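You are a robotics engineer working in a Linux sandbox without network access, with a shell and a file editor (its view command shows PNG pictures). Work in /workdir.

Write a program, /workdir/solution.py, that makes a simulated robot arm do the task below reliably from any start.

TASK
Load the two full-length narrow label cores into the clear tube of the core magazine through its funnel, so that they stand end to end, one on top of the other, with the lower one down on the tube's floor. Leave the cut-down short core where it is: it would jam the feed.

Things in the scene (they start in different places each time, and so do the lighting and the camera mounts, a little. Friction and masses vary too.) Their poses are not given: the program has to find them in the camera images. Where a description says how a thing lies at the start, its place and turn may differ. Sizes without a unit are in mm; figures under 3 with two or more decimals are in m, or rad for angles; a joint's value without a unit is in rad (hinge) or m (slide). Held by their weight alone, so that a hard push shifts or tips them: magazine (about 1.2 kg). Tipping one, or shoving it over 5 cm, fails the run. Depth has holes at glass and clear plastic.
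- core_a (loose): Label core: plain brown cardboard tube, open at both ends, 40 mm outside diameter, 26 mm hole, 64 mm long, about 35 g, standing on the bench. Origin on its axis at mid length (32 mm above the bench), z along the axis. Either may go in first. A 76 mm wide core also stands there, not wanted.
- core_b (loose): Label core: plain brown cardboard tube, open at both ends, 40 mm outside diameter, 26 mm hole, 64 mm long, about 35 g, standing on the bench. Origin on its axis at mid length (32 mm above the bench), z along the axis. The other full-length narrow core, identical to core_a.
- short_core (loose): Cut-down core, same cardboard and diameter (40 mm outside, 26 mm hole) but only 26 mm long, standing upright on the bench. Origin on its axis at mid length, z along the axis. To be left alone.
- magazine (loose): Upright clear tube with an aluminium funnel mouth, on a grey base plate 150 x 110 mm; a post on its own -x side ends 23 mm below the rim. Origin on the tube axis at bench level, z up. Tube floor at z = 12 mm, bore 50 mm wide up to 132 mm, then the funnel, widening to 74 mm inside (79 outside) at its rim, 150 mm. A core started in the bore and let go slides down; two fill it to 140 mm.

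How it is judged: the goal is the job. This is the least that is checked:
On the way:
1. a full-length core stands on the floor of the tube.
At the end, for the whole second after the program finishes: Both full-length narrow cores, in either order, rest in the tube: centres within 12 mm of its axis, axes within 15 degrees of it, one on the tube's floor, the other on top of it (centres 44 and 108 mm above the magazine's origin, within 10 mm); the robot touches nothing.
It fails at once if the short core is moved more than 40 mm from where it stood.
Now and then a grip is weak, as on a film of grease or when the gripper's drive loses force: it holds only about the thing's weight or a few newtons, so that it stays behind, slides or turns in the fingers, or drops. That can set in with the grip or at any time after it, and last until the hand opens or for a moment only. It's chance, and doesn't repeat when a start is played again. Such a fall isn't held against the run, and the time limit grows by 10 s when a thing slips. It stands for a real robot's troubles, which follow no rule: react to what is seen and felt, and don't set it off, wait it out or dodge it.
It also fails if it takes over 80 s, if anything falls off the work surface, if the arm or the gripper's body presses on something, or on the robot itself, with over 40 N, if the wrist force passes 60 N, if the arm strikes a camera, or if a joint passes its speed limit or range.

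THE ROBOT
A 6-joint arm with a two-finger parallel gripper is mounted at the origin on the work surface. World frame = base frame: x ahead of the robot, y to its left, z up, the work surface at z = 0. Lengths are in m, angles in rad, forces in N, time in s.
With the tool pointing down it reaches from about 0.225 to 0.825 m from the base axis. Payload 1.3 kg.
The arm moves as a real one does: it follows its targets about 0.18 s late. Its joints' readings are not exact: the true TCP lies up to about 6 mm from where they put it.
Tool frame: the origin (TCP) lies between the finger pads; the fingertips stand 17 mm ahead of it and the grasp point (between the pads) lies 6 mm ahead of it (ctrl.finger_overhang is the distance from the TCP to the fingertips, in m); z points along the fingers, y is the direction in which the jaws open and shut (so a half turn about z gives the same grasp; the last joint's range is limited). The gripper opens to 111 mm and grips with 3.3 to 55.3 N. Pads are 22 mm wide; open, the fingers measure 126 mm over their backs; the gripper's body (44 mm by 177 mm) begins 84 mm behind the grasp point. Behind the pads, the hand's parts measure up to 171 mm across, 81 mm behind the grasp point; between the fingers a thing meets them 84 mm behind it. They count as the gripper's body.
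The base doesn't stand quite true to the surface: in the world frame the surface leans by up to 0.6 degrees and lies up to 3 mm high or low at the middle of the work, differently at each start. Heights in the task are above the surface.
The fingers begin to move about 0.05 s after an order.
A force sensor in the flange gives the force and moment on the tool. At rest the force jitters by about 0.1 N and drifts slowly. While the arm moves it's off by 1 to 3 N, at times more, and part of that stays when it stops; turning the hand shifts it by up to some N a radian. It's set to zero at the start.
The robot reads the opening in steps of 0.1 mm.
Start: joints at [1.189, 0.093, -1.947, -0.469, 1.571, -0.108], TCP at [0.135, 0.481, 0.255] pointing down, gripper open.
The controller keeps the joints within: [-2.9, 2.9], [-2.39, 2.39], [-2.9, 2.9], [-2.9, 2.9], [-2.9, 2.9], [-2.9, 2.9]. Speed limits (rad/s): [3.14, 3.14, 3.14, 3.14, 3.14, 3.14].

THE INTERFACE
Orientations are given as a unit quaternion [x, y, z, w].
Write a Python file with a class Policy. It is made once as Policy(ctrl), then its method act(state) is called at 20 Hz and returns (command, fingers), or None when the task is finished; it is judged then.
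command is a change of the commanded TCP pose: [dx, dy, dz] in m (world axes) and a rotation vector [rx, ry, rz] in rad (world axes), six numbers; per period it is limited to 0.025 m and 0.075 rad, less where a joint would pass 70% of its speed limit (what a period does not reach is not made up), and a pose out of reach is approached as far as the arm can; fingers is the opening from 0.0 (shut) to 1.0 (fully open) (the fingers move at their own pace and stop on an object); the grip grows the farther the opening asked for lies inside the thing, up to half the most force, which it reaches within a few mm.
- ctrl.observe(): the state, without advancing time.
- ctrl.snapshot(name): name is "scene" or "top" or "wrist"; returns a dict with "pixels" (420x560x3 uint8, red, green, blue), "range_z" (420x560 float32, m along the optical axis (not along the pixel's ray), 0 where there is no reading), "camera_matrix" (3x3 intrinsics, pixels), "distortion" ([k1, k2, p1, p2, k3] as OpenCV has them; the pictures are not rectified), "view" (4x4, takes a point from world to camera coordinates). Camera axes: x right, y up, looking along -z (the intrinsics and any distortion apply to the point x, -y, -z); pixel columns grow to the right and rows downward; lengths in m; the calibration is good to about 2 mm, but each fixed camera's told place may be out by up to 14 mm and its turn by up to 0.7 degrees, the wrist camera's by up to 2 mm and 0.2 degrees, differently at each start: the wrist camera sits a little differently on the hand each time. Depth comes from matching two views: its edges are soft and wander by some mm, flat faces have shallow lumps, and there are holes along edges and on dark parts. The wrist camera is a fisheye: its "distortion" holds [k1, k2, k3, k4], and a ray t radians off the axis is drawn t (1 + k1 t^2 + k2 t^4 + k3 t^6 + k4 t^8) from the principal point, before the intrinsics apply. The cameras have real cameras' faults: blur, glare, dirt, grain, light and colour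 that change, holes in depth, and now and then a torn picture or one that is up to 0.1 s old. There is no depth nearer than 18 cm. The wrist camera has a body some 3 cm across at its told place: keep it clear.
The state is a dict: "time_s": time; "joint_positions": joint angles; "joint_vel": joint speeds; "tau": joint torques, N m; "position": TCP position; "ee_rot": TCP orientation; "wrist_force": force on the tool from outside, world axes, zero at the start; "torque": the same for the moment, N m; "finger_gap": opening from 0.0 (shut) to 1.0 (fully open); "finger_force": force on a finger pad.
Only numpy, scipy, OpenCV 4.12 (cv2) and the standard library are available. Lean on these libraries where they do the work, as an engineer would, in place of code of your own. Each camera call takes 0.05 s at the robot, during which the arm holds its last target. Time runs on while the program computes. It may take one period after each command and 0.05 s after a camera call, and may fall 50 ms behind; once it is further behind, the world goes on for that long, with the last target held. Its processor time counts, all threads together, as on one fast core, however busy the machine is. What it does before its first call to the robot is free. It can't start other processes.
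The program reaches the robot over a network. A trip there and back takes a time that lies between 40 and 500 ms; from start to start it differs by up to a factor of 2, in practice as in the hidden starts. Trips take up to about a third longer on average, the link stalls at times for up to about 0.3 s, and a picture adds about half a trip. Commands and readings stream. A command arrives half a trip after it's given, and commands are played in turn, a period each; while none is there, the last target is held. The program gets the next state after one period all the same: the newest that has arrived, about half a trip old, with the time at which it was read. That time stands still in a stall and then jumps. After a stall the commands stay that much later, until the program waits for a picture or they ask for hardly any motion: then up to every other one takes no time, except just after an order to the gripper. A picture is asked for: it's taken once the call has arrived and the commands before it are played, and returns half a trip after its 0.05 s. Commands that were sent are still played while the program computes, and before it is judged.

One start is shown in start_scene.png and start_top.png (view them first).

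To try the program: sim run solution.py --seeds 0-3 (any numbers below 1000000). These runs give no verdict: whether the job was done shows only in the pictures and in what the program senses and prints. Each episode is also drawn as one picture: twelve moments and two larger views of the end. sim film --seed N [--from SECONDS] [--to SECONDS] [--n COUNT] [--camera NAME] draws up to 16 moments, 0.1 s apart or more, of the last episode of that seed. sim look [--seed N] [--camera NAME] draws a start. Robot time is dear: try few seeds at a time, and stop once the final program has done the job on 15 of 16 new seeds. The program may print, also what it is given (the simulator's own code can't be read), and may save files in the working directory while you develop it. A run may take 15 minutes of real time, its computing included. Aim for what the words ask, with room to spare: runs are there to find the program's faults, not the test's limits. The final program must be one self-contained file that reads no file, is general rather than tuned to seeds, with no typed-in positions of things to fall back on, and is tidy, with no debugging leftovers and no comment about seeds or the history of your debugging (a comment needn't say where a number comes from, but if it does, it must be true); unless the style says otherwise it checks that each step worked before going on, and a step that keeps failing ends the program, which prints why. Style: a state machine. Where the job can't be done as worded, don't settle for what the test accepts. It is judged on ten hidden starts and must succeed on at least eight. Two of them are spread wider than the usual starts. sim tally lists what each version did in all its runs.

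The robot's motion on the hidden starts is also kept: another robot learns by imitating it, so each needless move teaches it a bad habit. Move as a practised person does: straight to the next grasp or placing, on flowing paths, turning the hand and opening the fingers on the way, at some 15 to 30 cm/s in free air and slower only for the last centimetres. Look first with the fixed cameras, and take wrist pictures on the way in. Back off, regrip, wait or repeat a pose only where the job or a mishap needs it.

View /workdir/start_scene.png

View /workdir/start_top.png

```bash
cd /workdir; ls -la; sim --help; sim run --help; sim film --help; sim look --help; nproc; python3 -c "import cv2,scipy,numpy;print(cv2.__version__,scipy.__version__,numpy.__version__)"; python3 -c "import matplotlib"
```

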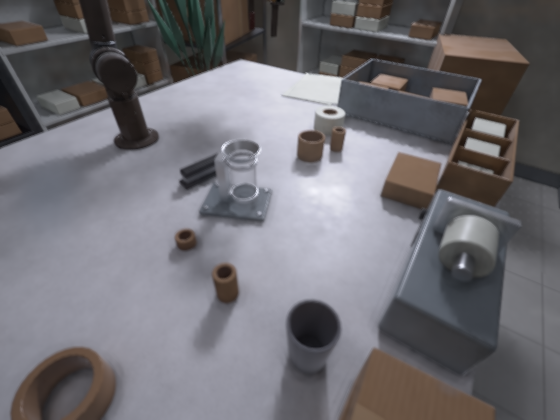

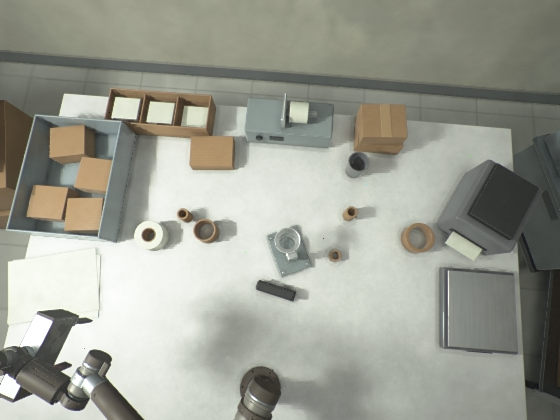

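```text
total 484
drwxr-xr-x  3 agent agent   4096 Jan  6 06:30 .
drwxr-xr-x 23 root  root    4096 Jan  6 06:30 ..
drwxr-xr-x  2 agent agent   4096 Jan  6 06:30 pics
-rw-r--r--  1 agent agent 214906 Jan  1  1970 start_scene.png
-rw-r--r--  1 agent agent 265010 Jan  1  1970 start_top.png
usage: sim [-h] {run,look,film,tally} ...

positional arguments:
  {run,look,film,tally}

options:
  -h, --help            show this help message and exit
usage: sim run [-h] [--seeds SEEDS] [--film] program

positional arguments:
  program

options:
  -h, --help     show this help message and exit
  --seeds SEEDS
  --film
usage: sim film [-h] [--seed SEED] [--from START] [--to STOP] [--n N]
                [--camera CAMERA]

options:
  -h, --help       show this help message and exit
  --seed SEED
  --from START
  --to STOP
  --n N
  --camera CAMERA
usage: sim look [-h] [--seed SEED] [--camera CAMERA]

options:
  -h, --help       show this help message and exit
  --seed SEED
  --camera CAMERA
4
4.12.0 1.16.1 2.3.5
Traceback (most recent call last):
  File "<string>", line 1, in <module>
    import matplotlib
ModuleNotFoundError: No module named 'matplotlib'
```

```bash
cd /workdir; for s in 1 2 3 4 5 6; do sim look --seed $s --camera top; done; sim look --seed 1 --camera wrist; ls pics; sim tally
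```

```bash
cd /workdir; mkdir -p data; cat > cap.py <<'E'
import numpy as np, pickle, time, os
class Policy:
    def __init__(s, ctrl):
        s.c=ctrl
        print([a for a in dir(ctrl) if not a.startswith('_')], ctrl.finger_overhang)
    def act(s, st):
        d={'st':st}
        for n in ('top','scene','wrist'):
            d[n]=s.c.snapshot(n); print(n, s.c.observe()['time_s'])
        k=len(os.listdir('/workdir/data'))
        pickle.dump(d,open(f'/workdir/data/cap{k}.pkl','wb'))
        if k==0:
            print(st)
            for n in ('top','scene','wrist'):
                print({a:b for a,b in d[n].items() if a not in('pixels','range_z')})
        return None
E
sim run cap.py --seeds 0-5; ls data pics
```

```text
picture: /workdir/pics/look_1.png
picture: /workdir/pics/look_2.png
picture: /workdir/pics/look_3.png
picture: /workdir/pics/look_4.png
picture: /workdir/pics/look_5.png
picture: /workdir/pics/look_6.png
picture: /workdir/pics/look_7.png
look_1.png
look_2.png
look_3.png
look_4.png
look_5.png
look_6.png
look_7.png
no runs yet
```

```text
seed 0: ran (1.82 s)
  peaks (forces smoothed over 0.04 s; joint_speed as a share of its limit): {'wrist_N': 0.05, 'joint_speed': 0.0}
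  printed:
    ['PlanningError', 'finger_overhang', 'observe', 'snapshot'] 0.017
    top 0.1333
    scene 0.2667
    wrist 0.475
seed 1: ran (1.81 s)
  peaks (forces smoothed over 0.04 s; joint_speed as a share of its limit): {'wrist_N': 1.84, 'joint_speed': 0.02}
  printed:
    ['PlanningError', 'finger_overhang', 'observe', 'snapshot'] 0.017
    top 0.1333
    scene 0.3083
    wrist 0.475
    {'time_s': 0.0, 'joint_positions': array([ 1.19364394,  0.1039878 , -1.95386096, -0.45959286,  1.57613431,
           -0.10759756]), 'joint_vel': array([ 0.00426841, -0.03833165,  0.05048559, -0.06454114,  0.00304463,
            0.00198082]), 'tau': array([ -0.0732229 , -10.60759891,   8.08593279,  -1.83725355,
             0.01332774,   0.01479841]), 'position': array([0.130668  , 0.47868761, 0.24543614]), 'ee_rot': array([ 0.79565234,  0.60559206, -0.01313336,  0.00480945]), 'wrist_force': array([0., 0., 0.]), 'torque': array([0.00721654, 0.00481075, 0.00271927]), 'finger_force': 0.0, 'finger_gap': 0.9997300215982721}
    {'camera_matrix': array([[343.6125 ,   0.     , 283.945  ],
           [  0.     , 343.0525 , 212.02875],
           [  0.     ,   0.     ,   1.     ]]), 'distortion': array([-5.397e-02,  6.045e-02, -7.000e-05,  4.300e-04, -1.970e-02]), 'view': array([[-0.03886262, -0.99914461, -0.01413341, -0.01148217],
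           [ 0.97533666, -0.04100447,  0.2168802 , -0.56264321],
           [-0.21727422, -0.0053563 ,  0.97609591, -1.09029533],
           [ 0.        ,  0.        ,  0.        ,  1.        ]])}
    {'camera_matrix': array([[290.61666667,   0.        , 279.5       ],
           [  0.        , 290.61666667, 209.5       ],
           [  0.        ,   0.        ,   1.        ]]), 'distortion': array([0.0016, 0.    , 0.    , 0.    , 0.    ]), 'view': array([[ 0.85641605,  0.51628046,  0.00245712, -0.46393407],
           [-0.33429766,  0.55090008,  0.76469221,  0.17910503],
           [ 0.39344202, -0.65571609,  0.64439102, -0.90879381],
           [ 0.        ,  0.        ,  0.        ,  1.        ]])}
    {'camera_matrix': array([[366.8875,   0.    , 279.5   ],
           [  0.    , 366.625 , 209.5   ],
           [  0.    ,   0.    ,   1.    ]]), 'distortion': array([-0.012,  0.   ,  0.   ,  0.   ]), 'view': array([[ 0.96345418, -0.26771695, -0.00914767, -0.00850284],
           [ 0.25202663,  0.91750168, -0.30769018, -0.43224671],
           [ 0.09076688,  0.29413993,  0.95144263, -0.54911192],
           [ 0.        ,  0.        ,  0.        ,  1.        ]])}
seed 2: ran (1.68 s)
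  peaks (forces smoothed over 0.04 s; joint_speed as a share of its limit): {'wrist_N': 0.05, 'joint_speed': 0.0}
  printed:
    ['PlanningError', 'finger_overhang', 'observe', 'snapshot'] 0.017
    top 0.1
    scene 0.225
    wrist 0.3583
seed 3: ran (1.72 s)
  peaks (forces smoothed over 0.04 s; joint_speed as a share of its limit): {'wrist_N': 1.81, 'joint_speed': 0.02}
  printed:
    ['PlanningError', 'finger_overhang', 'observe', 'snapshot'] 0.017
    top 0.1167
    scene 0.2583
    wrist 0.4
seed 4: ran (1.85 s)
  peaks (forces smoothed over 0.04 s; joint_speed as a share of its limit): {'wrist_N': 1.85, 'joint_speed': 0.02}
  printed:
    ['PlanningError', 'finger_overhang', 'observe', 'snapshot'] 0.017
    top 0.1333
    scene 0.3167
    wrist 0.5083
seed 5: ran (1.7 s)
  peaks (forces smoothed over 0.04 s; joint_speed as a share of its limit): {'wrist_N': 0.05, 'joint_speed': 0.0}
  printed:
    ['PlanningError', 'finger_overhang', 'observe', 'snapshot'] 0.017
    top 0.1083
    scene 0.2417
    wrist 0.375
6 run
data:
cap0.pkl
cap1.pkl
cap2.pkl
cap3.pkl
cap4.pkl
cap5.pkl

pics:
look_1.png
look_2.png
look_3.png
look_4.png
look_5.png
look_6.png
look_7.png
```

```bash
cd /workdir; cat > v.py <<'E'
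import pickle,cv2,numpy as np
ds=[pickle.load(open(f'data/cap{k}.pkl','rb')) for k in range(6)]
def grid(ims,c): return np.vstack([np.hstack(ims[i:i+c]) for i in range(0,len(ims),c)])
for n in('top','scene','wrist'):
    cv2.imwrite(f'pics/g_{n}.png',grid([d[n]['pixels'][...,::-1] for d in ds],3))
E
python3 v.py
```

View /workdir/pics/g_top.png

View /workdir/pics/g_scene.png

View /workdir/pics/g_wrist.png

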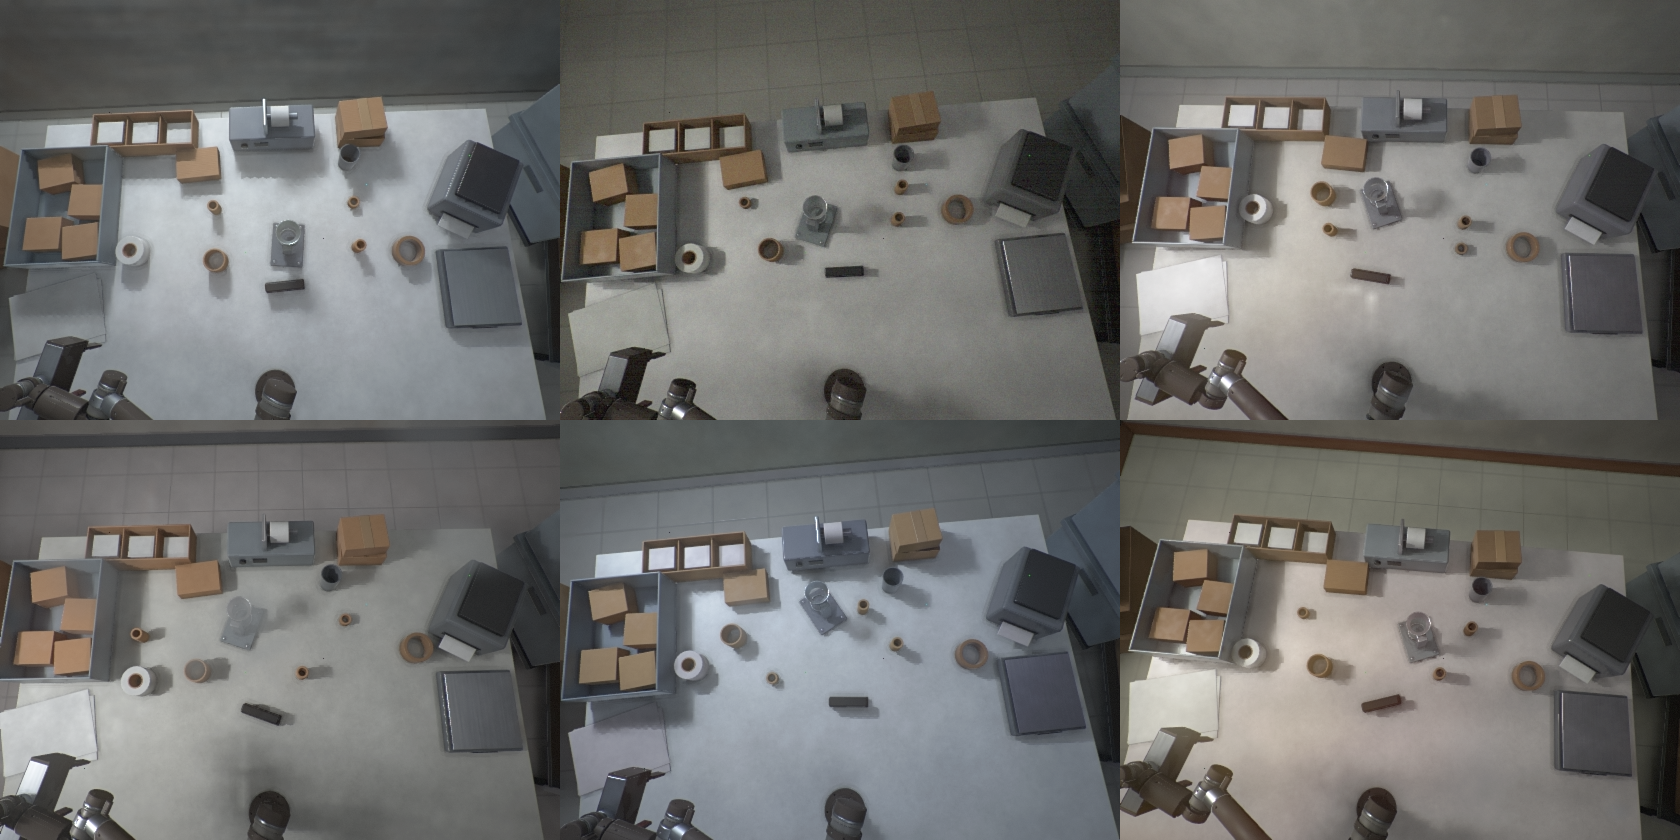

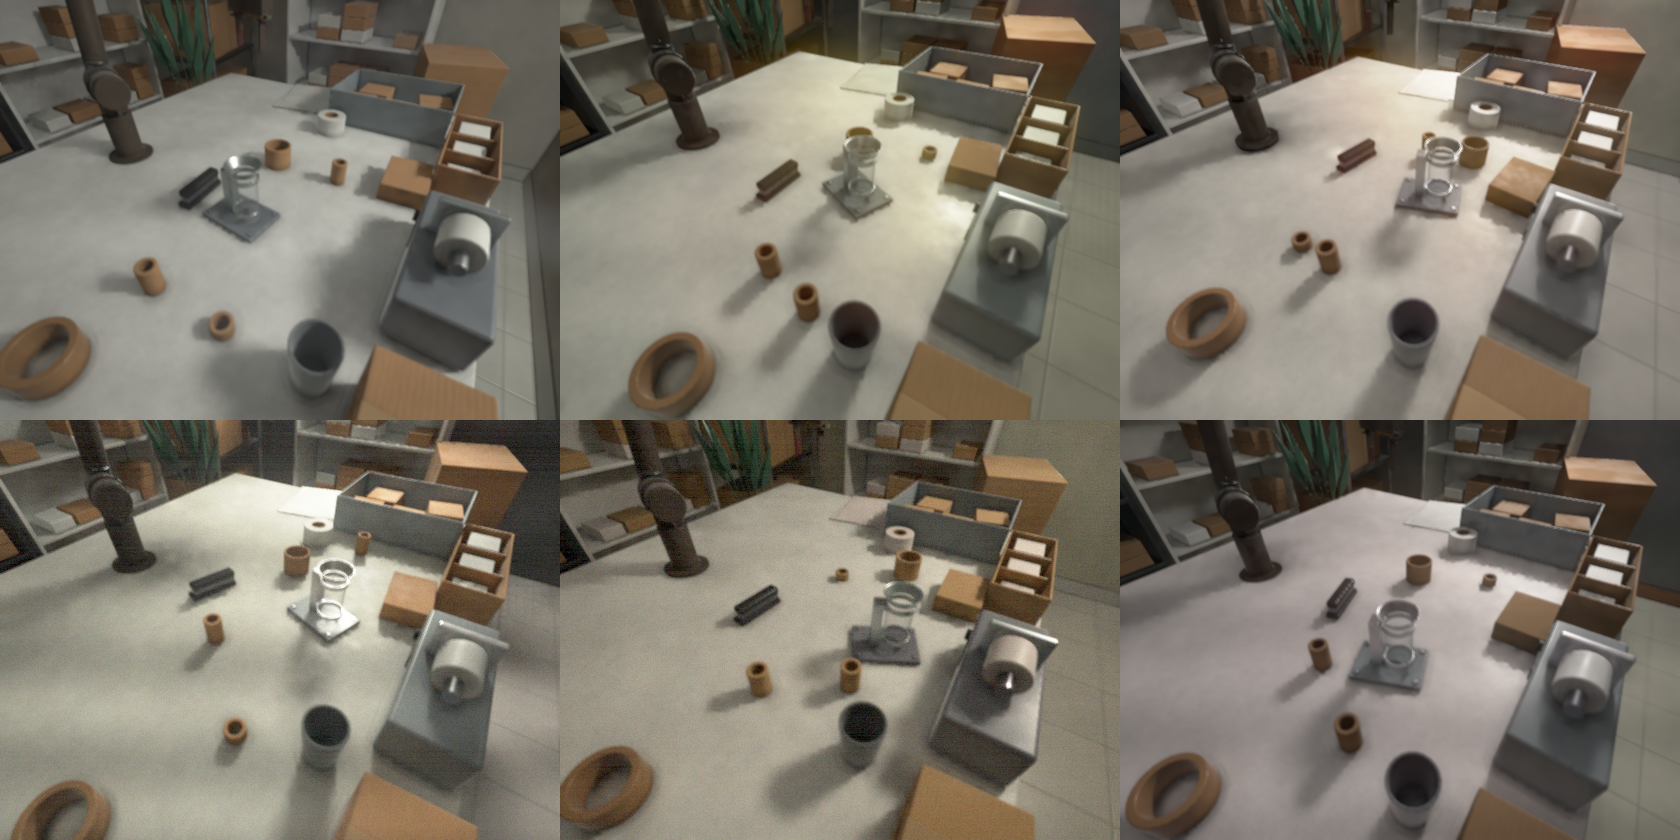

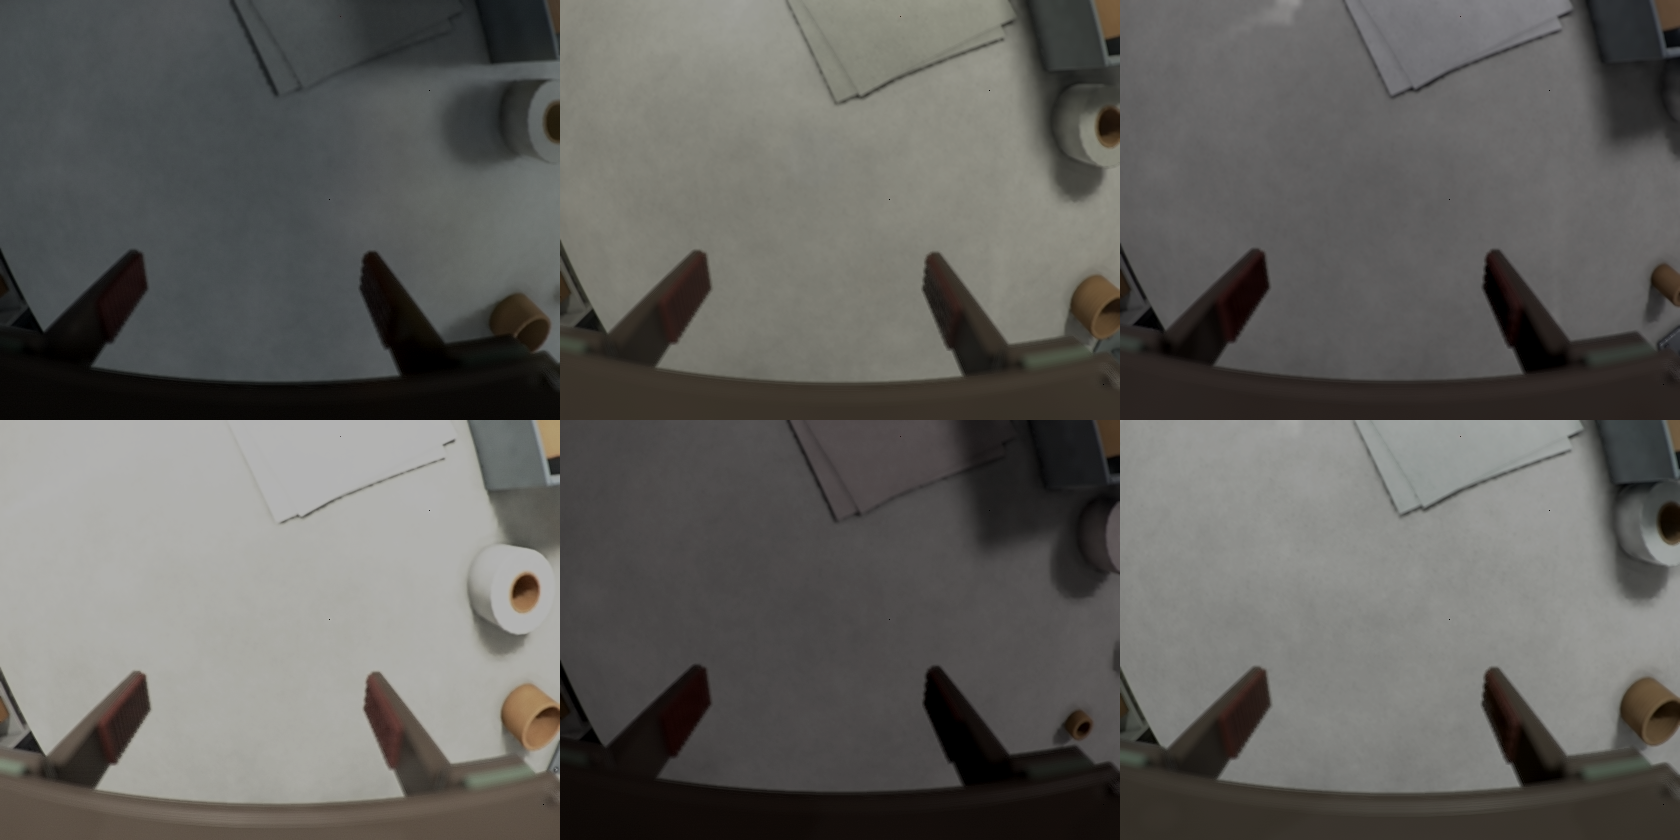

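```bash
cd /workdir; cat > u.py <<'E'
import pickle,cv2,numpy as np
from scipy.spatial.transform import Rotation as R
def grid(ims,c):
    ims=list(ims)
    while len(ims)%c: ims.append(np.zeros_like(ims[0]))
    return np.vstack([np.hstack(ims[i:i+c]) for i in range(0,len(ims),c)])
def cloud(s):
    K=s['camera_matrix'];D=np.array(s['distortion'],float)
    u,v=np.meshgrid(np.arange(560.),np.arange(420.));p=np.stack([u,v],-1).reshape(-1,1,2)
    n=(cv2.fisheye.undistortPoints(p,K,D) if len(D)==4 else cv2.undistortPoints(p,K,D)).reshape(420,560,2)
    z=s['range_z'];c=np.stack([n[...,0]*z,-n[...,1]*z,-z],-1)
    T=np.linalg.inv(s['view']);return c@T[:3,:3].T+T[:3,3], z>0
def hm(z,ok,lo=-.01,hi=.16):
    im=cv2.applyColorMap((np.clip((z-lo)/(hi-lo),0,1)*255).astype('u1'),cv2.COLORMAP_TURBO);im[~ok]=255;return im
E
cat > v.py <<'E'
from u import *
ds=[pickle.load(open(f'data/cap{k}.pkl','rb')) for k in range(6)]
o=[];o2=[]
for d in ds:
    P,ok=cloud(d['top']);o.append(cv2.resize(hm(P[...,2],ok)[130:310,110:430],None,fx=2.5,fy=2.5,interpolation=0))
    P,ok=cloud(d['scene']);o2.append(hm(P[...,2],ok))
    st=d['st'];T=np.eye(4);T[:3,:3]=R.from_quat(st['ee_rot']).as_matrix();T[:3,3]=st['position']
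    print(np.round(np.linalg.inv(T)@np.linalg.inv(d['wrist']['view']),4)[:3])
    print(np.linalg.inv(d['top']['view'])[:3,3],np.linalg.inv(d['scene']['view'])[:3,3], st['position'], st['joint_positions'])
cv2.imwrite('pics/a.png',grid(o,2));cv2.imwrite('pics/b.png',grid(o2,3))
E
python3 v.py
```

View /workdir/pics/a.png

View /workdir/pics/b.png

```text
[[-1.300e-03  9.594e-01  2.822e-01  8.010e-02]
 [ 1.000e+00  1.000e-03  1.200e-03  1.320e-02]
 [ 9.000e-04  2.822e-01 -9.594e-01 -1.462e-01]]
[ 0.31142726 -0.04038319  1.18609671] [ 0.81475264 -0.45505961  0.44979829] [0.130668   0.47868761 0.24543614] [ 1.19364394  0.1039878  -1.95386096 -0.45959286  1.57613431 -0.10759756]
[[-1.200e-03  9.606e-01  2.780e-01  8.040e-02]
 [ 1.000e+00  1.200e-03  4.000e-04  1.330e-02]
 [ 0.000e+00  2.780e-01 -9.606e-01 -1.482e-01]]
[ 0.3179475  -0.03621373  1.19739495] [ 0.82067953 -0.42691544  0.47284661] [0.13434605 0.4794255  0.25377299] [ 1.18869817  0.09281673 -1.94763201 -0.45955323  1.57275378 -0.10759648]
[[-1.100e-03  9.610e-01  2.766e-01  8.040e-02]
 [ 1.000e+00  1.000e-03  4.000e-04  1.320e-02]
 [ 1.000e-04  2.766e-01 -9.610e-01 -1.487e-01]]
[ 0.32029153 -0.04764364  1.19281491] [ 0.81861361 -0.4386313   0.47653073] [0.13687006 0.47666496 0.24542181] [ 1.18511104  0.10398626 -1.95384211 -0.45943476  1.56500891 -0.10759715]
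[[-1.200e-03  9.606e-01  2.779e-01  8.040e-02]
 [ 1.000e+00  1.200e-03  4.000e-04  1.330e-02]
 [ 0.000e+00  2.779e-01 -9.606e-01 -1.482e-01]]
[ 0.32921409 -0.06114866  1.1720245 ] [ 0.80486208 -0.43900758  0.49824621] [0.13372341 0.47962952 0.2537754 ] [ 1.18947476  0.09281335 -1.94763051 -0.45954907  1.57405643 -0.10760868]
[[-1.200e-03  9.606e-01  2.780e-01  8.040e-02]
 [ 1.000e+00  1.200e-03  4.000e-04  1.330e-02]
 [ 0.000e+00  2.780e-01 -9.606e-01 -1.482e-01]]
[ 0.31593415 -0.04188516  1.17325387] [ 0.81500826 -0.44748319  0.47598579] [0.1336686  0.47963338 0.25377485] [ 1.1897926   0.09281303 -1.9476345  -0.45955828  1.57354882 -0.10760596]
[[-7.000e-04  9.596e-01  2.813e-01  8.020e-02]
 [ 1.000e+00  6.000e-04  4.000e-04  1.300e-02]
 [ 2.000e-04  2.813e-01 -9.596e-01 -1.466e-01]]
[ 0.31127954 -0.05320387  1.18849099] [ 0.82291589 -0.41374429  0.48610078] [0.13130096 0.47847425 0.24544256] [ 1.1929448   0.10396668 -1.95386544 -0.45958954  1.57457646 -0.10759733]
```

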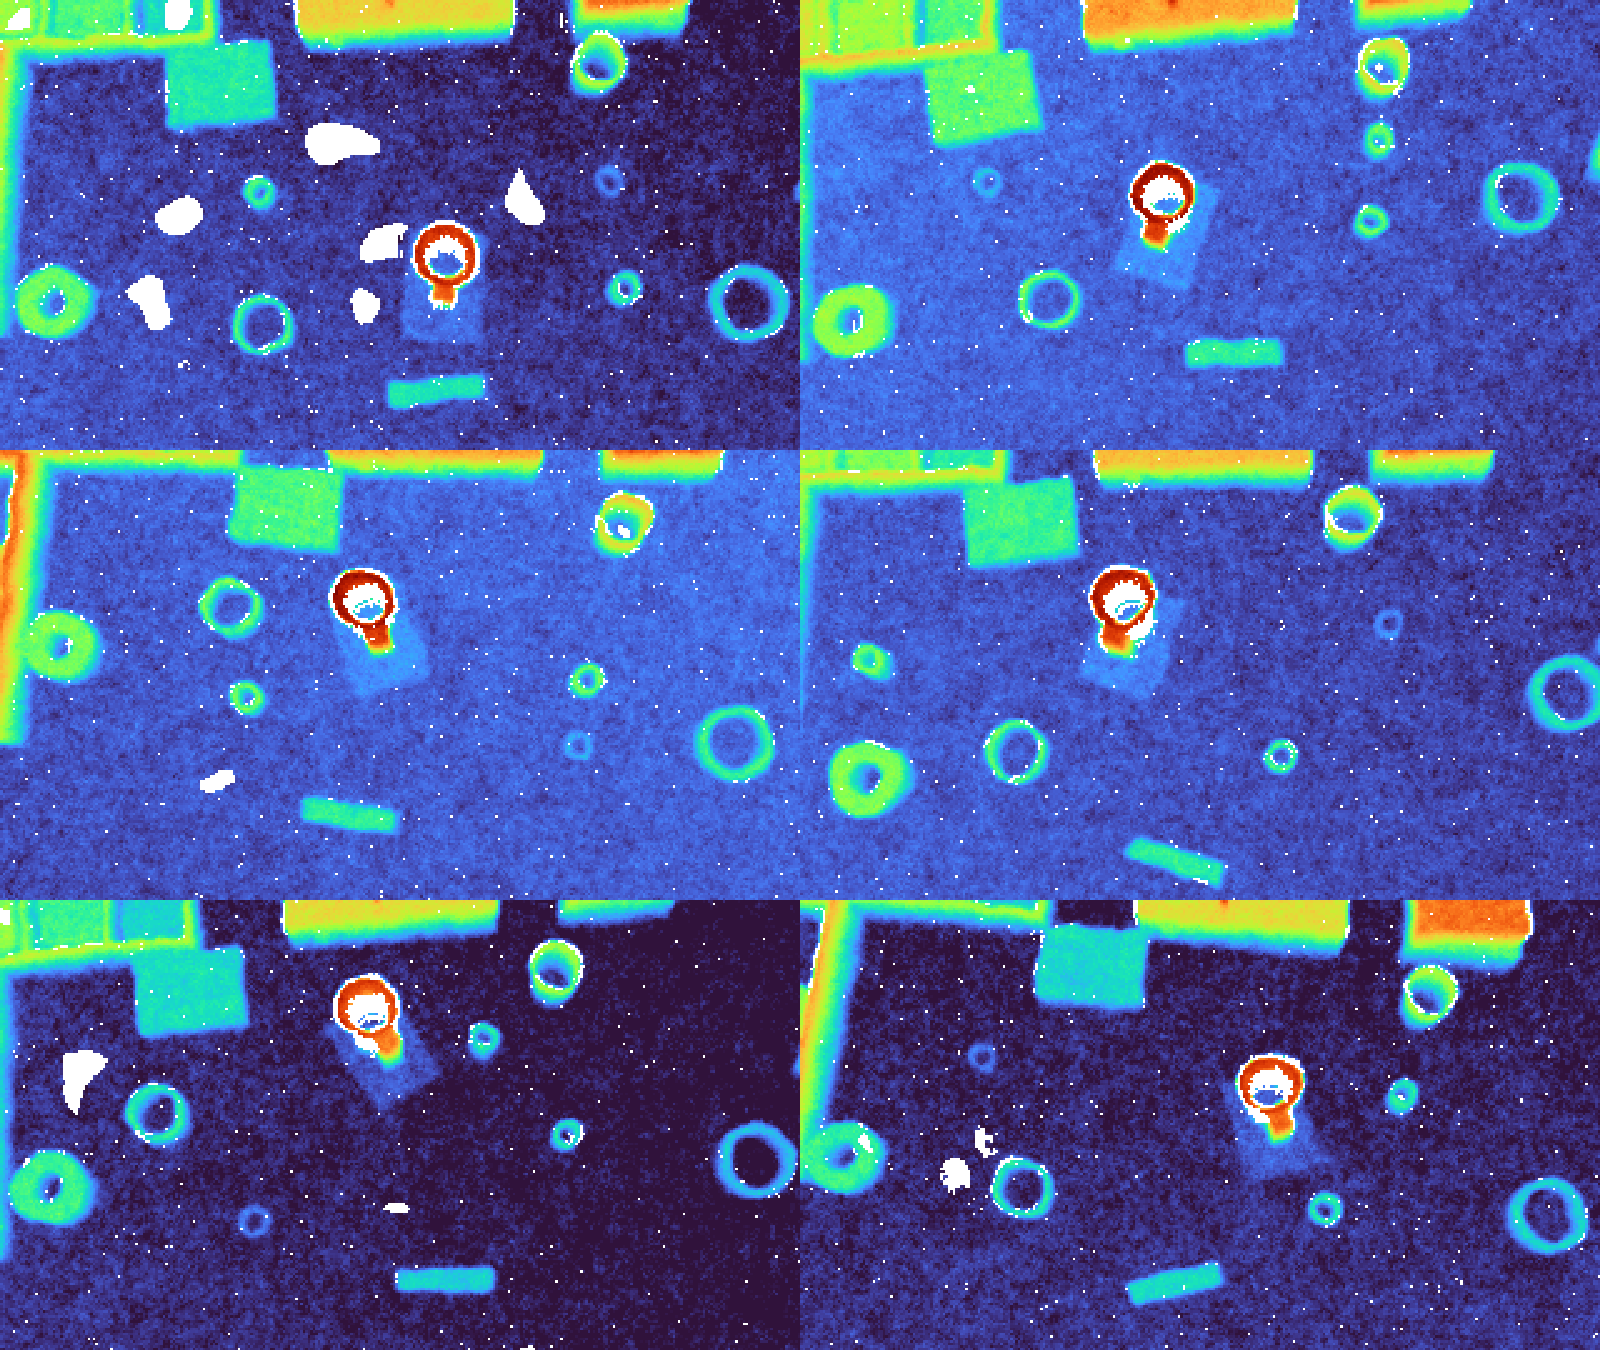

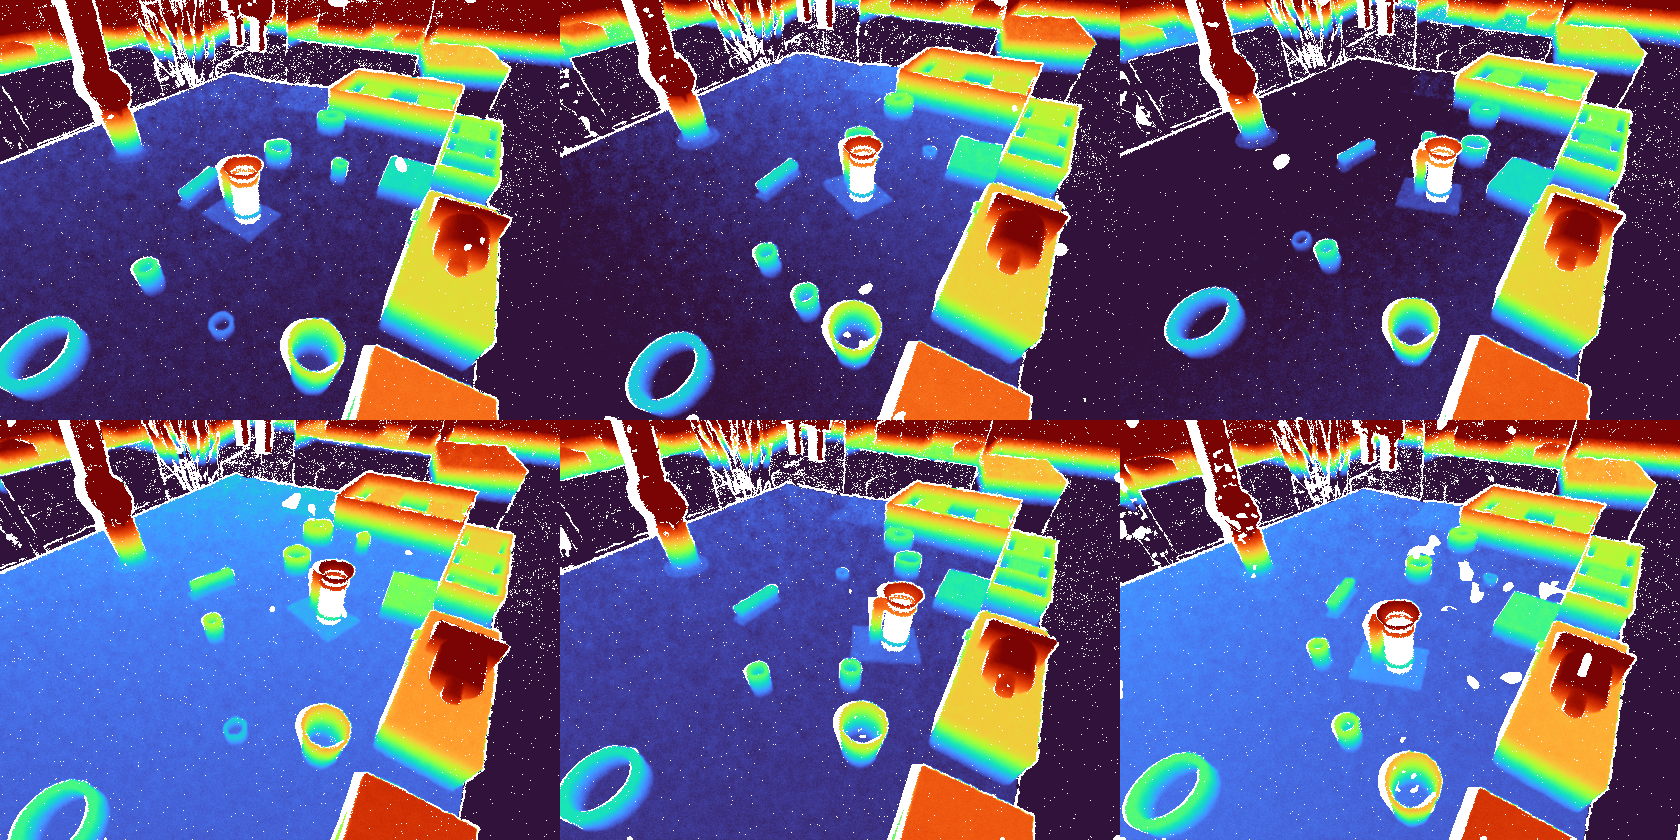

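```bash
cd /workdir; cat > per.py <<'E'
import numpy as np, cv2
from u import cloud
CELL=0.004; ORG=np.array([0.0,-0.7]); SH=(240,350)
def plane(P):
    Q=P[(np.abs(P[:,2])<0.04)&(P[:,0]>0.05)&(P[:,0]<0.85)&(np.abs(P[:,1])<0.6)][::7]
    A=np.c_[Q[:,:2],np.ones(len(Q))];c=np.array([0,0,np.median(Q[:,2])])
    for t in(0.02,0.01,0.006,0.005):
        m=np.abs(A@c-Q[:,2])<t;c=np.linalg.lstsq(A[m],Q[m,2],rcond=None)[0]
    return c
def hmap(s):
    P,ok=cloud(s);P=P[ok];c=plane(P);P[:,2]-=P[:,:2]@c[:2]+c[2]
    ij=np.round((P[:,:2]-ORG)/CELL).astype(int);m=(ij>=0).all(1)&(ij<SH).all(1)&(P[:,2]<0.3)
    H=np.full(SH,-1,'f4');np.maximum.at(H,tuple(ij[m].T),P[m,2]);return H,c
def frac(H,lo,hi,r0,r1):
    n=int(r1/CELL)+1;g=np.hypot(*np.mgrid[-n:n+1,-n:n+1])*CELL;k=((g>=r0)&(g<=r1)).astype('f4');k/=k.sum()
    f=lambda m:cv2.filter2D(m.astype('f4'),-1,k)
    return f((H>lo)&(H<hi))/np.maximum(f(H>-0.5),0.4)
def peaks(S,n):
    S=S.copy();o=[]
    for _ in range(n):
        i,j=np.unravel_index(S.argmax(),S.shape);o.append((ORG+CELL*np.array([i,j]),S[i,j]));cv2.circle(S,(int(j),int(i)),8,-9,-1)
    return o
def find(s):
    H,c=hmap(s)
    core=frac(H,.042,.078,.011,.020)-frac(H,.03,1,.027,.035)
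    fun=frac(H,.125,.165,.027,.039)-frac(H,.135,1,.047,.06)-frac(H,.125,1,0,.018)
    return peaks(core,4),peaks(fun,2),H
if __name__=='__main__':
    import pickle
    from u import *
    o=[]
    for k in range(6):
        d=pickle.load(open(f'data/cap{k}.pkl','rb'))
        for n in('top','scene'):
            a,b,H=find(d[n]);print(k,n,*[f'({p[0]:.3f},{p[1]:.3f}) {v:.2f}' for p,v in a],'|',*[f'({p[0]:.3f},{p[1]:.3f}) {v:.2f}' for p,v in b])
            if k<2:o.append(cv2.resize(hm(H,H>-.5)[::-1,::-1],None,fx=2,fy=2,interpolation=0))
    cv2.imwrite('pics/a.png',grid(o,2))
E
python3 per.py
```

View /workdir/pics/a.png

```text
0 top (0.596,0.208) 0.91 (0.444,-0.284) 0.88 (0.456,0.452) 0.55 (0.316,0.016) 0.52 | (0.480,-0.044) 0.94 (0.956,-0.280) 0.89
0 scene (0.452,-0.300) 0.96 (0.612,0.188) 0.94 (0.336,-0.080) 0.66 (0.448,-0.444) 0.64 | (0.952,-0.300) 0.94 (0.496,-0.064) 0.82
1 top (0.544,-0.236) 0.98 (0.660,-0.264) 0.88 (0.492,0.444) 0.54 (0.460,0.448) 0.52 | (0.584,0.036) 0.89 (0.948,-0.412) 0.69
1 scene (0.636,-0.256) 1.00 (0.524,-0.228) 0.94 (0.572,-0.436) 0.71 (0.488,-0.456) 0.70 | (0.956,-0.284) 0.84 (0.568,0.040) 0.82
2 top (0.492,0.216) 0.90 (0.528,-0.244) 0.89 (0.604,0.224) 0.52 (0.536,0.456) 0.51 | (0.608,0.056) 0.86 (0.912,-0.424) 0.75
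2 scene (0.480,0.232) 0.97 (0.524,-0.232) 0.97 (0.400,-0.460) 0.67 (0.476,-0.432) 0.66 | (0.956,-0.300) 0.88 (0.900,-0.236) 0.80
3 top (0.588,0.436) 0.90 (0.444,-0.116) 0.78 (0.440,0.396) 0.51 (0.756,0.176) 0.49 | (0.636,0.080) 0.88 (0.912,-0.424) 0.78
3 scene (0.432,-0.120) 0.95 (0.572,0.428) 0.77 (0.532,-0.492) 0.76 (0.452,-0.496) 0.66 | (0.884,-0.336) 0.79 (0.916,-0.316) 0.78
4 top (0.656,-0.132) 0.90 (0.508,-0.228) 0.87 (0.488,0.444) 0.53 (0.736,0.216) 0.47 | (0.684,0.020) 0.90 (0.904,-0.424) 0.68
4 scene (0.512,-0.228) 0.98 (0.652,-0.128) 0.93 (0.332,-0.088) 0.71 (0.472,-0.456) 0.64 | (0.952,-0.304) 0.90 (0.680,0.016) 0.86
5 top (0.440,-0.168) 0.90 (0.604,-0.264) 0.87 (0.492,0.496) 0.52 (0.428,0.488) 0.49 | (0.956,-0.328) 0.88 (0.580,-0.080) 0.85
5 scene (0.608,-0.264) 0.97 (0.440,-0.168) 0.97 (0.412,-0.456) 0.70 (0.480,-0.448) 0.69 | (0.580,-0.080) 0.88 (0.860,-0.320) 0.79
```

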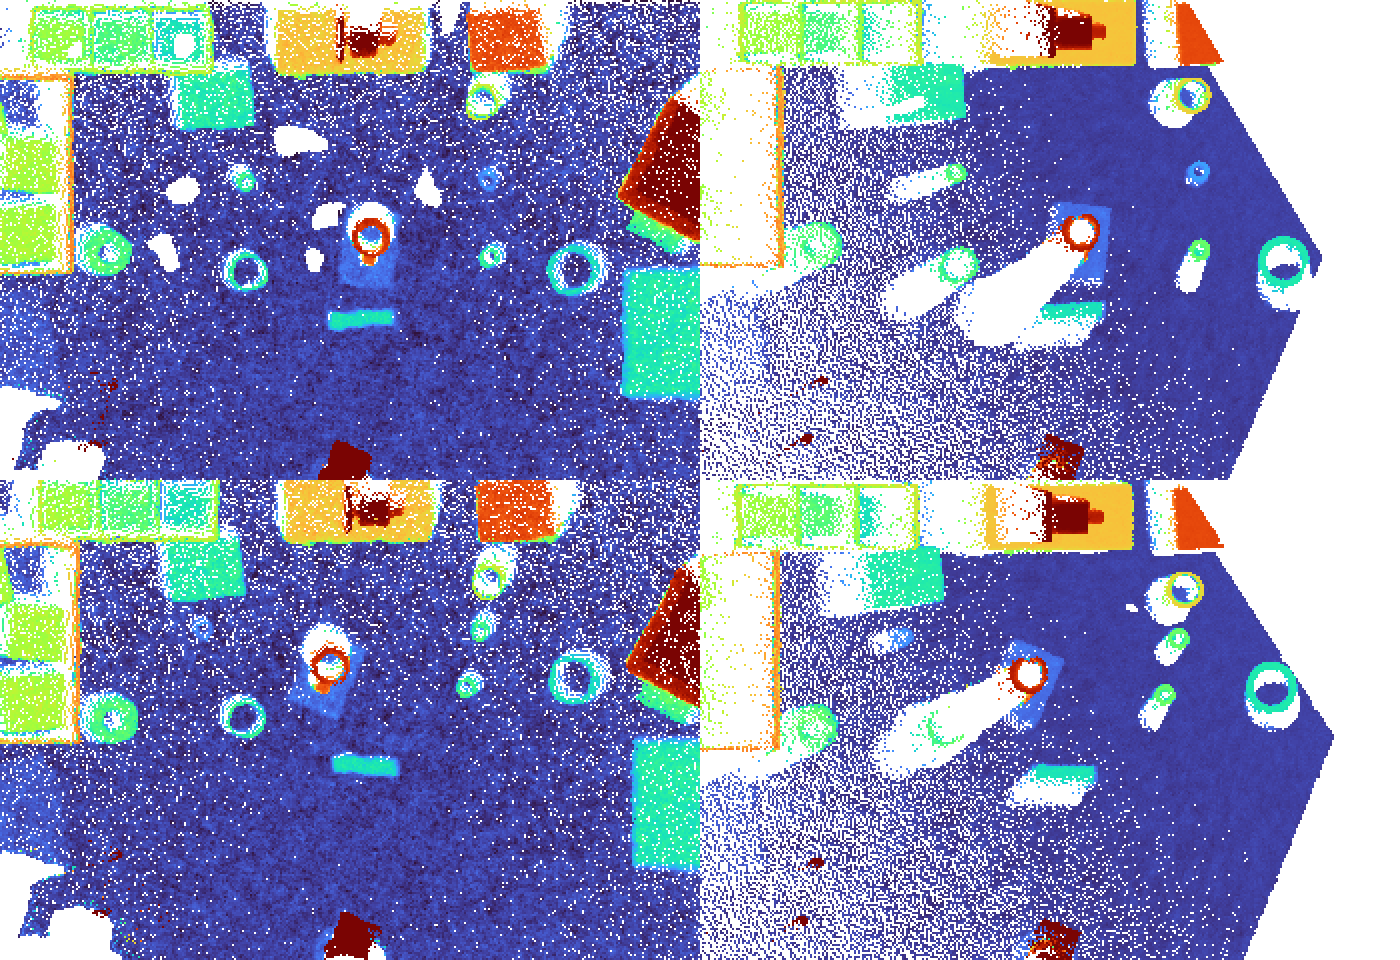

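```bash
cd /workdir; cat > ex1.py <<'E'
import numpy as np, pickle, cv2, time
from scipy.spatial.transform import Rotation as R
def cloud(s):
    K=s['camera_matrix'];D=np.array(s['distortion'],float)
    u,v=np.meshgrid(np.arange(560.),np.arange(420.));p=np.stack([u,v],-1).reshape(-1,1,2)
    n=(cv2.fisheye.undistortPoints(p,K,D) if len(D)==4 else cv2.undistortPoints(p,K,D)).reshape(420,560,2)
    z=s['range_z'];c=np.stack([n[...,0]*z,-n[...,1]*z,-z],-1)
    T=np.linalg.inv(s['view']);return c@T[:3,:3].T+T[:3,3], z>0
E
sed -n '3,/^if __name__/p' per.py | grep -v __name__ >> ex1.py
cat >> ex1.py <<'E'
def down(yaw): return R.from_euler('z',yaw)*R.from_euler('x',np.pi)
class Policy:
    def __init__(s,c): s.c=c;s.g=s.run();s.log=[];s.pics=[];s.f=1.0
    def act(s,st):
        s.st=st
        if not s.log: s.p=st['position'].copy();s.r=R.from_quat(st['ee_rot'])
        try: d=next(s.g)
        except StopIteration:
            pickle.dump((s.log,s.pics),open(f'/workdir/data/ex_{s.tag}.pkl','wb'));return None
        s.log.append((st,s.p.copy(),s.r.as_quat(),s.f));return d,s.f
    def snap(s,tag,n='wrist'):
        a=s.c.snapshot(n);s.pics.append((tag,len(s.log),a,s.c.observe()));return a
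    def wait(s,n):
        for _ in range(n): yield np.zeros(6)
    def go(s,p,r,T,snaps=(),tag=''):
        n=int(T/.05);dp=np.array(p)-s.p;dr=(r*s.r.inv()).as_rotvec();t=np.linspace(0,1,n+1);w=np.diff(t**3*(10-15*t+6*t*t))
        for i,a in enumerate(w):
            if i in [int(q*n) for q in snaps]: s.snap(tag)
            s.p=s.p+a*dp;s.r=R.from_rotvec(a*dr)*s.r
            yield np.r_[a*dp,a*dr]
    def run(s):
        t=s.snap('top','top');s.snap('top','top');s.snap('scene','scene')
        a,b,H=find(t);m=[p for p,v in b if np.hypot(*p)<.85][0];c=a[0][0]
        s.tag=f'{int(m[0]*1000)}';print(s.tag,c,m)
        yield from s.wait(10)
        r=down(np.arctan2(c[1],c[0]))
        yield from s.go([*c,.25],r,4,(.6,.8),'app')
        yield from s.go([*c,.14],r,1,(.3,.5,.7),'desc')
        yield from s.wait(16)
        for _ in range(3): w=s.snap('still')
        P,ok=cloud(w);P=P[ok];pl=plane(P);h=P[:,2]-P[:,:2]@pl[:2]-pl[2]
        for rad in(.05,.03): c=P[(np.hypot(*(P[:,:2]-c).T)<rad)&(h>.058)&(h<.07),:2].mean(0)
        z0=c@pl[:2]+pl[2];off=s.st['position']-s.p;print(c,z0,off)
        s.f=.7
        yield from s.go(np.array([*c,z0+.064-.008])-off,r,1.2)
        yield from s.wait(10);s.snap('pregrasp');s.f=.27
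        yield from s.wait(25);s.snap('grasped')
        yield from s.go([*c,.25],r,1.5,(.5,),'lift')
        r=down(np.arctan2(m[1],m[0]))
        yield from s.go([*m,.25],r,2,(.3,.45,.6,.75),'carry')
        yield from s.wait(16)
        s.snap('over');s.snap('over');s.snap('top2','top');s.snap('scene2','scene')
        u=m/np.hypot(*m)
        yield from s.go([*(m-.06*u),.25],r,1)
        yield from s.wait(16);s.snap('back');s.snap('back')
        q=np.array([.42,0,.32])
        yield from s.go(q,R.from_rotvec([0,.7,0])*down(0),2)
        yield from s.wait(10);s.snap('tilt')
        yield from s.go(q+[.1,0,0],R.from_rotvec([.7,0,0])*down(1),2.5)
        yield from s.go(q+[.15,0,-.03],R.from_rotvec([0,-.7,0])*down(0),3)
        yield from s.wait(10)
        yield from s.go([*c,.25],down(np.arctan2(c[1],c[0])),2.5)
        yield from s.wait(10);s.f=1
        yield from s.wait(40);s.snap('dropw');s.snap('top3','top');s.snap('scene3','scene')
E
sim run ex1.py --seeds 0-2; ls data pics
```

```text
seed 0: ran (35.23 s, 0.16 s of it while the program computed)
  peaks (forces smoothed over 0.04 s; joint_speed as a share of its limit): {'wrist_N': 3.4, 'joint_speed': 0.36}
  printed:
    636 [0.588 0.436] [0.636 0.08 ]
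    [0.57088192 0.43508526] 0.005584556352539679 [0.00149999 0.00175078 0.00179166]
seed 1: ran (35.16 s, 0.18 s of it while the program computed)
  peaks (forces smoothed over 0.04 s; joint_speed as a share of its limit): {'wrist_N': 3.18, 'joint_speed': 0.37}
  printed:
    480 [0.596 0.208] [ 0.48  -0.044]
    [0.60597964 0.19661923] -0.0016802930725856573 [0.00453751 0.0027395  0.01012842]
seed 2: ran (34.04 s, 0.11 s of it while the program computed)
  peaks (forces smoothed over 0.04 s; joint_speed as a share of its limit): {'wrist_N': 3.82, 'joint_speed': 0.36}
  printed:
    584 [ 0.544 -0.236] [0.584 0.036]
    [ 0.53424981 -0.23411234] -0.003752234501187705 [0.00083175 0.00182732 0.00178894]
seed 0 drawn, picture: /workdir/pics/film_9_0.png
seed 1 drawn, picture: /workdir/pics/film_9_1.png
seed 2 drawn, picture: /workdir/pics/film_9_2.png
3 run
data:
cap0.pkl
cap1.pkl
cap2.pkl
cap3.pkl
cap4.pkl
cap5.pkl
ex_480.pkl
ex_584.pkl
ex_636.pkl

pics:
a.png
b.png
film_9_0.png
film_9_1.png
film_9_2.png
g_scene.png
g_top.png
g_wrist.png
look_1.png
look_2.png
look_3.png
look_4.png
look_5.png
look_6.png
look_7.png
```

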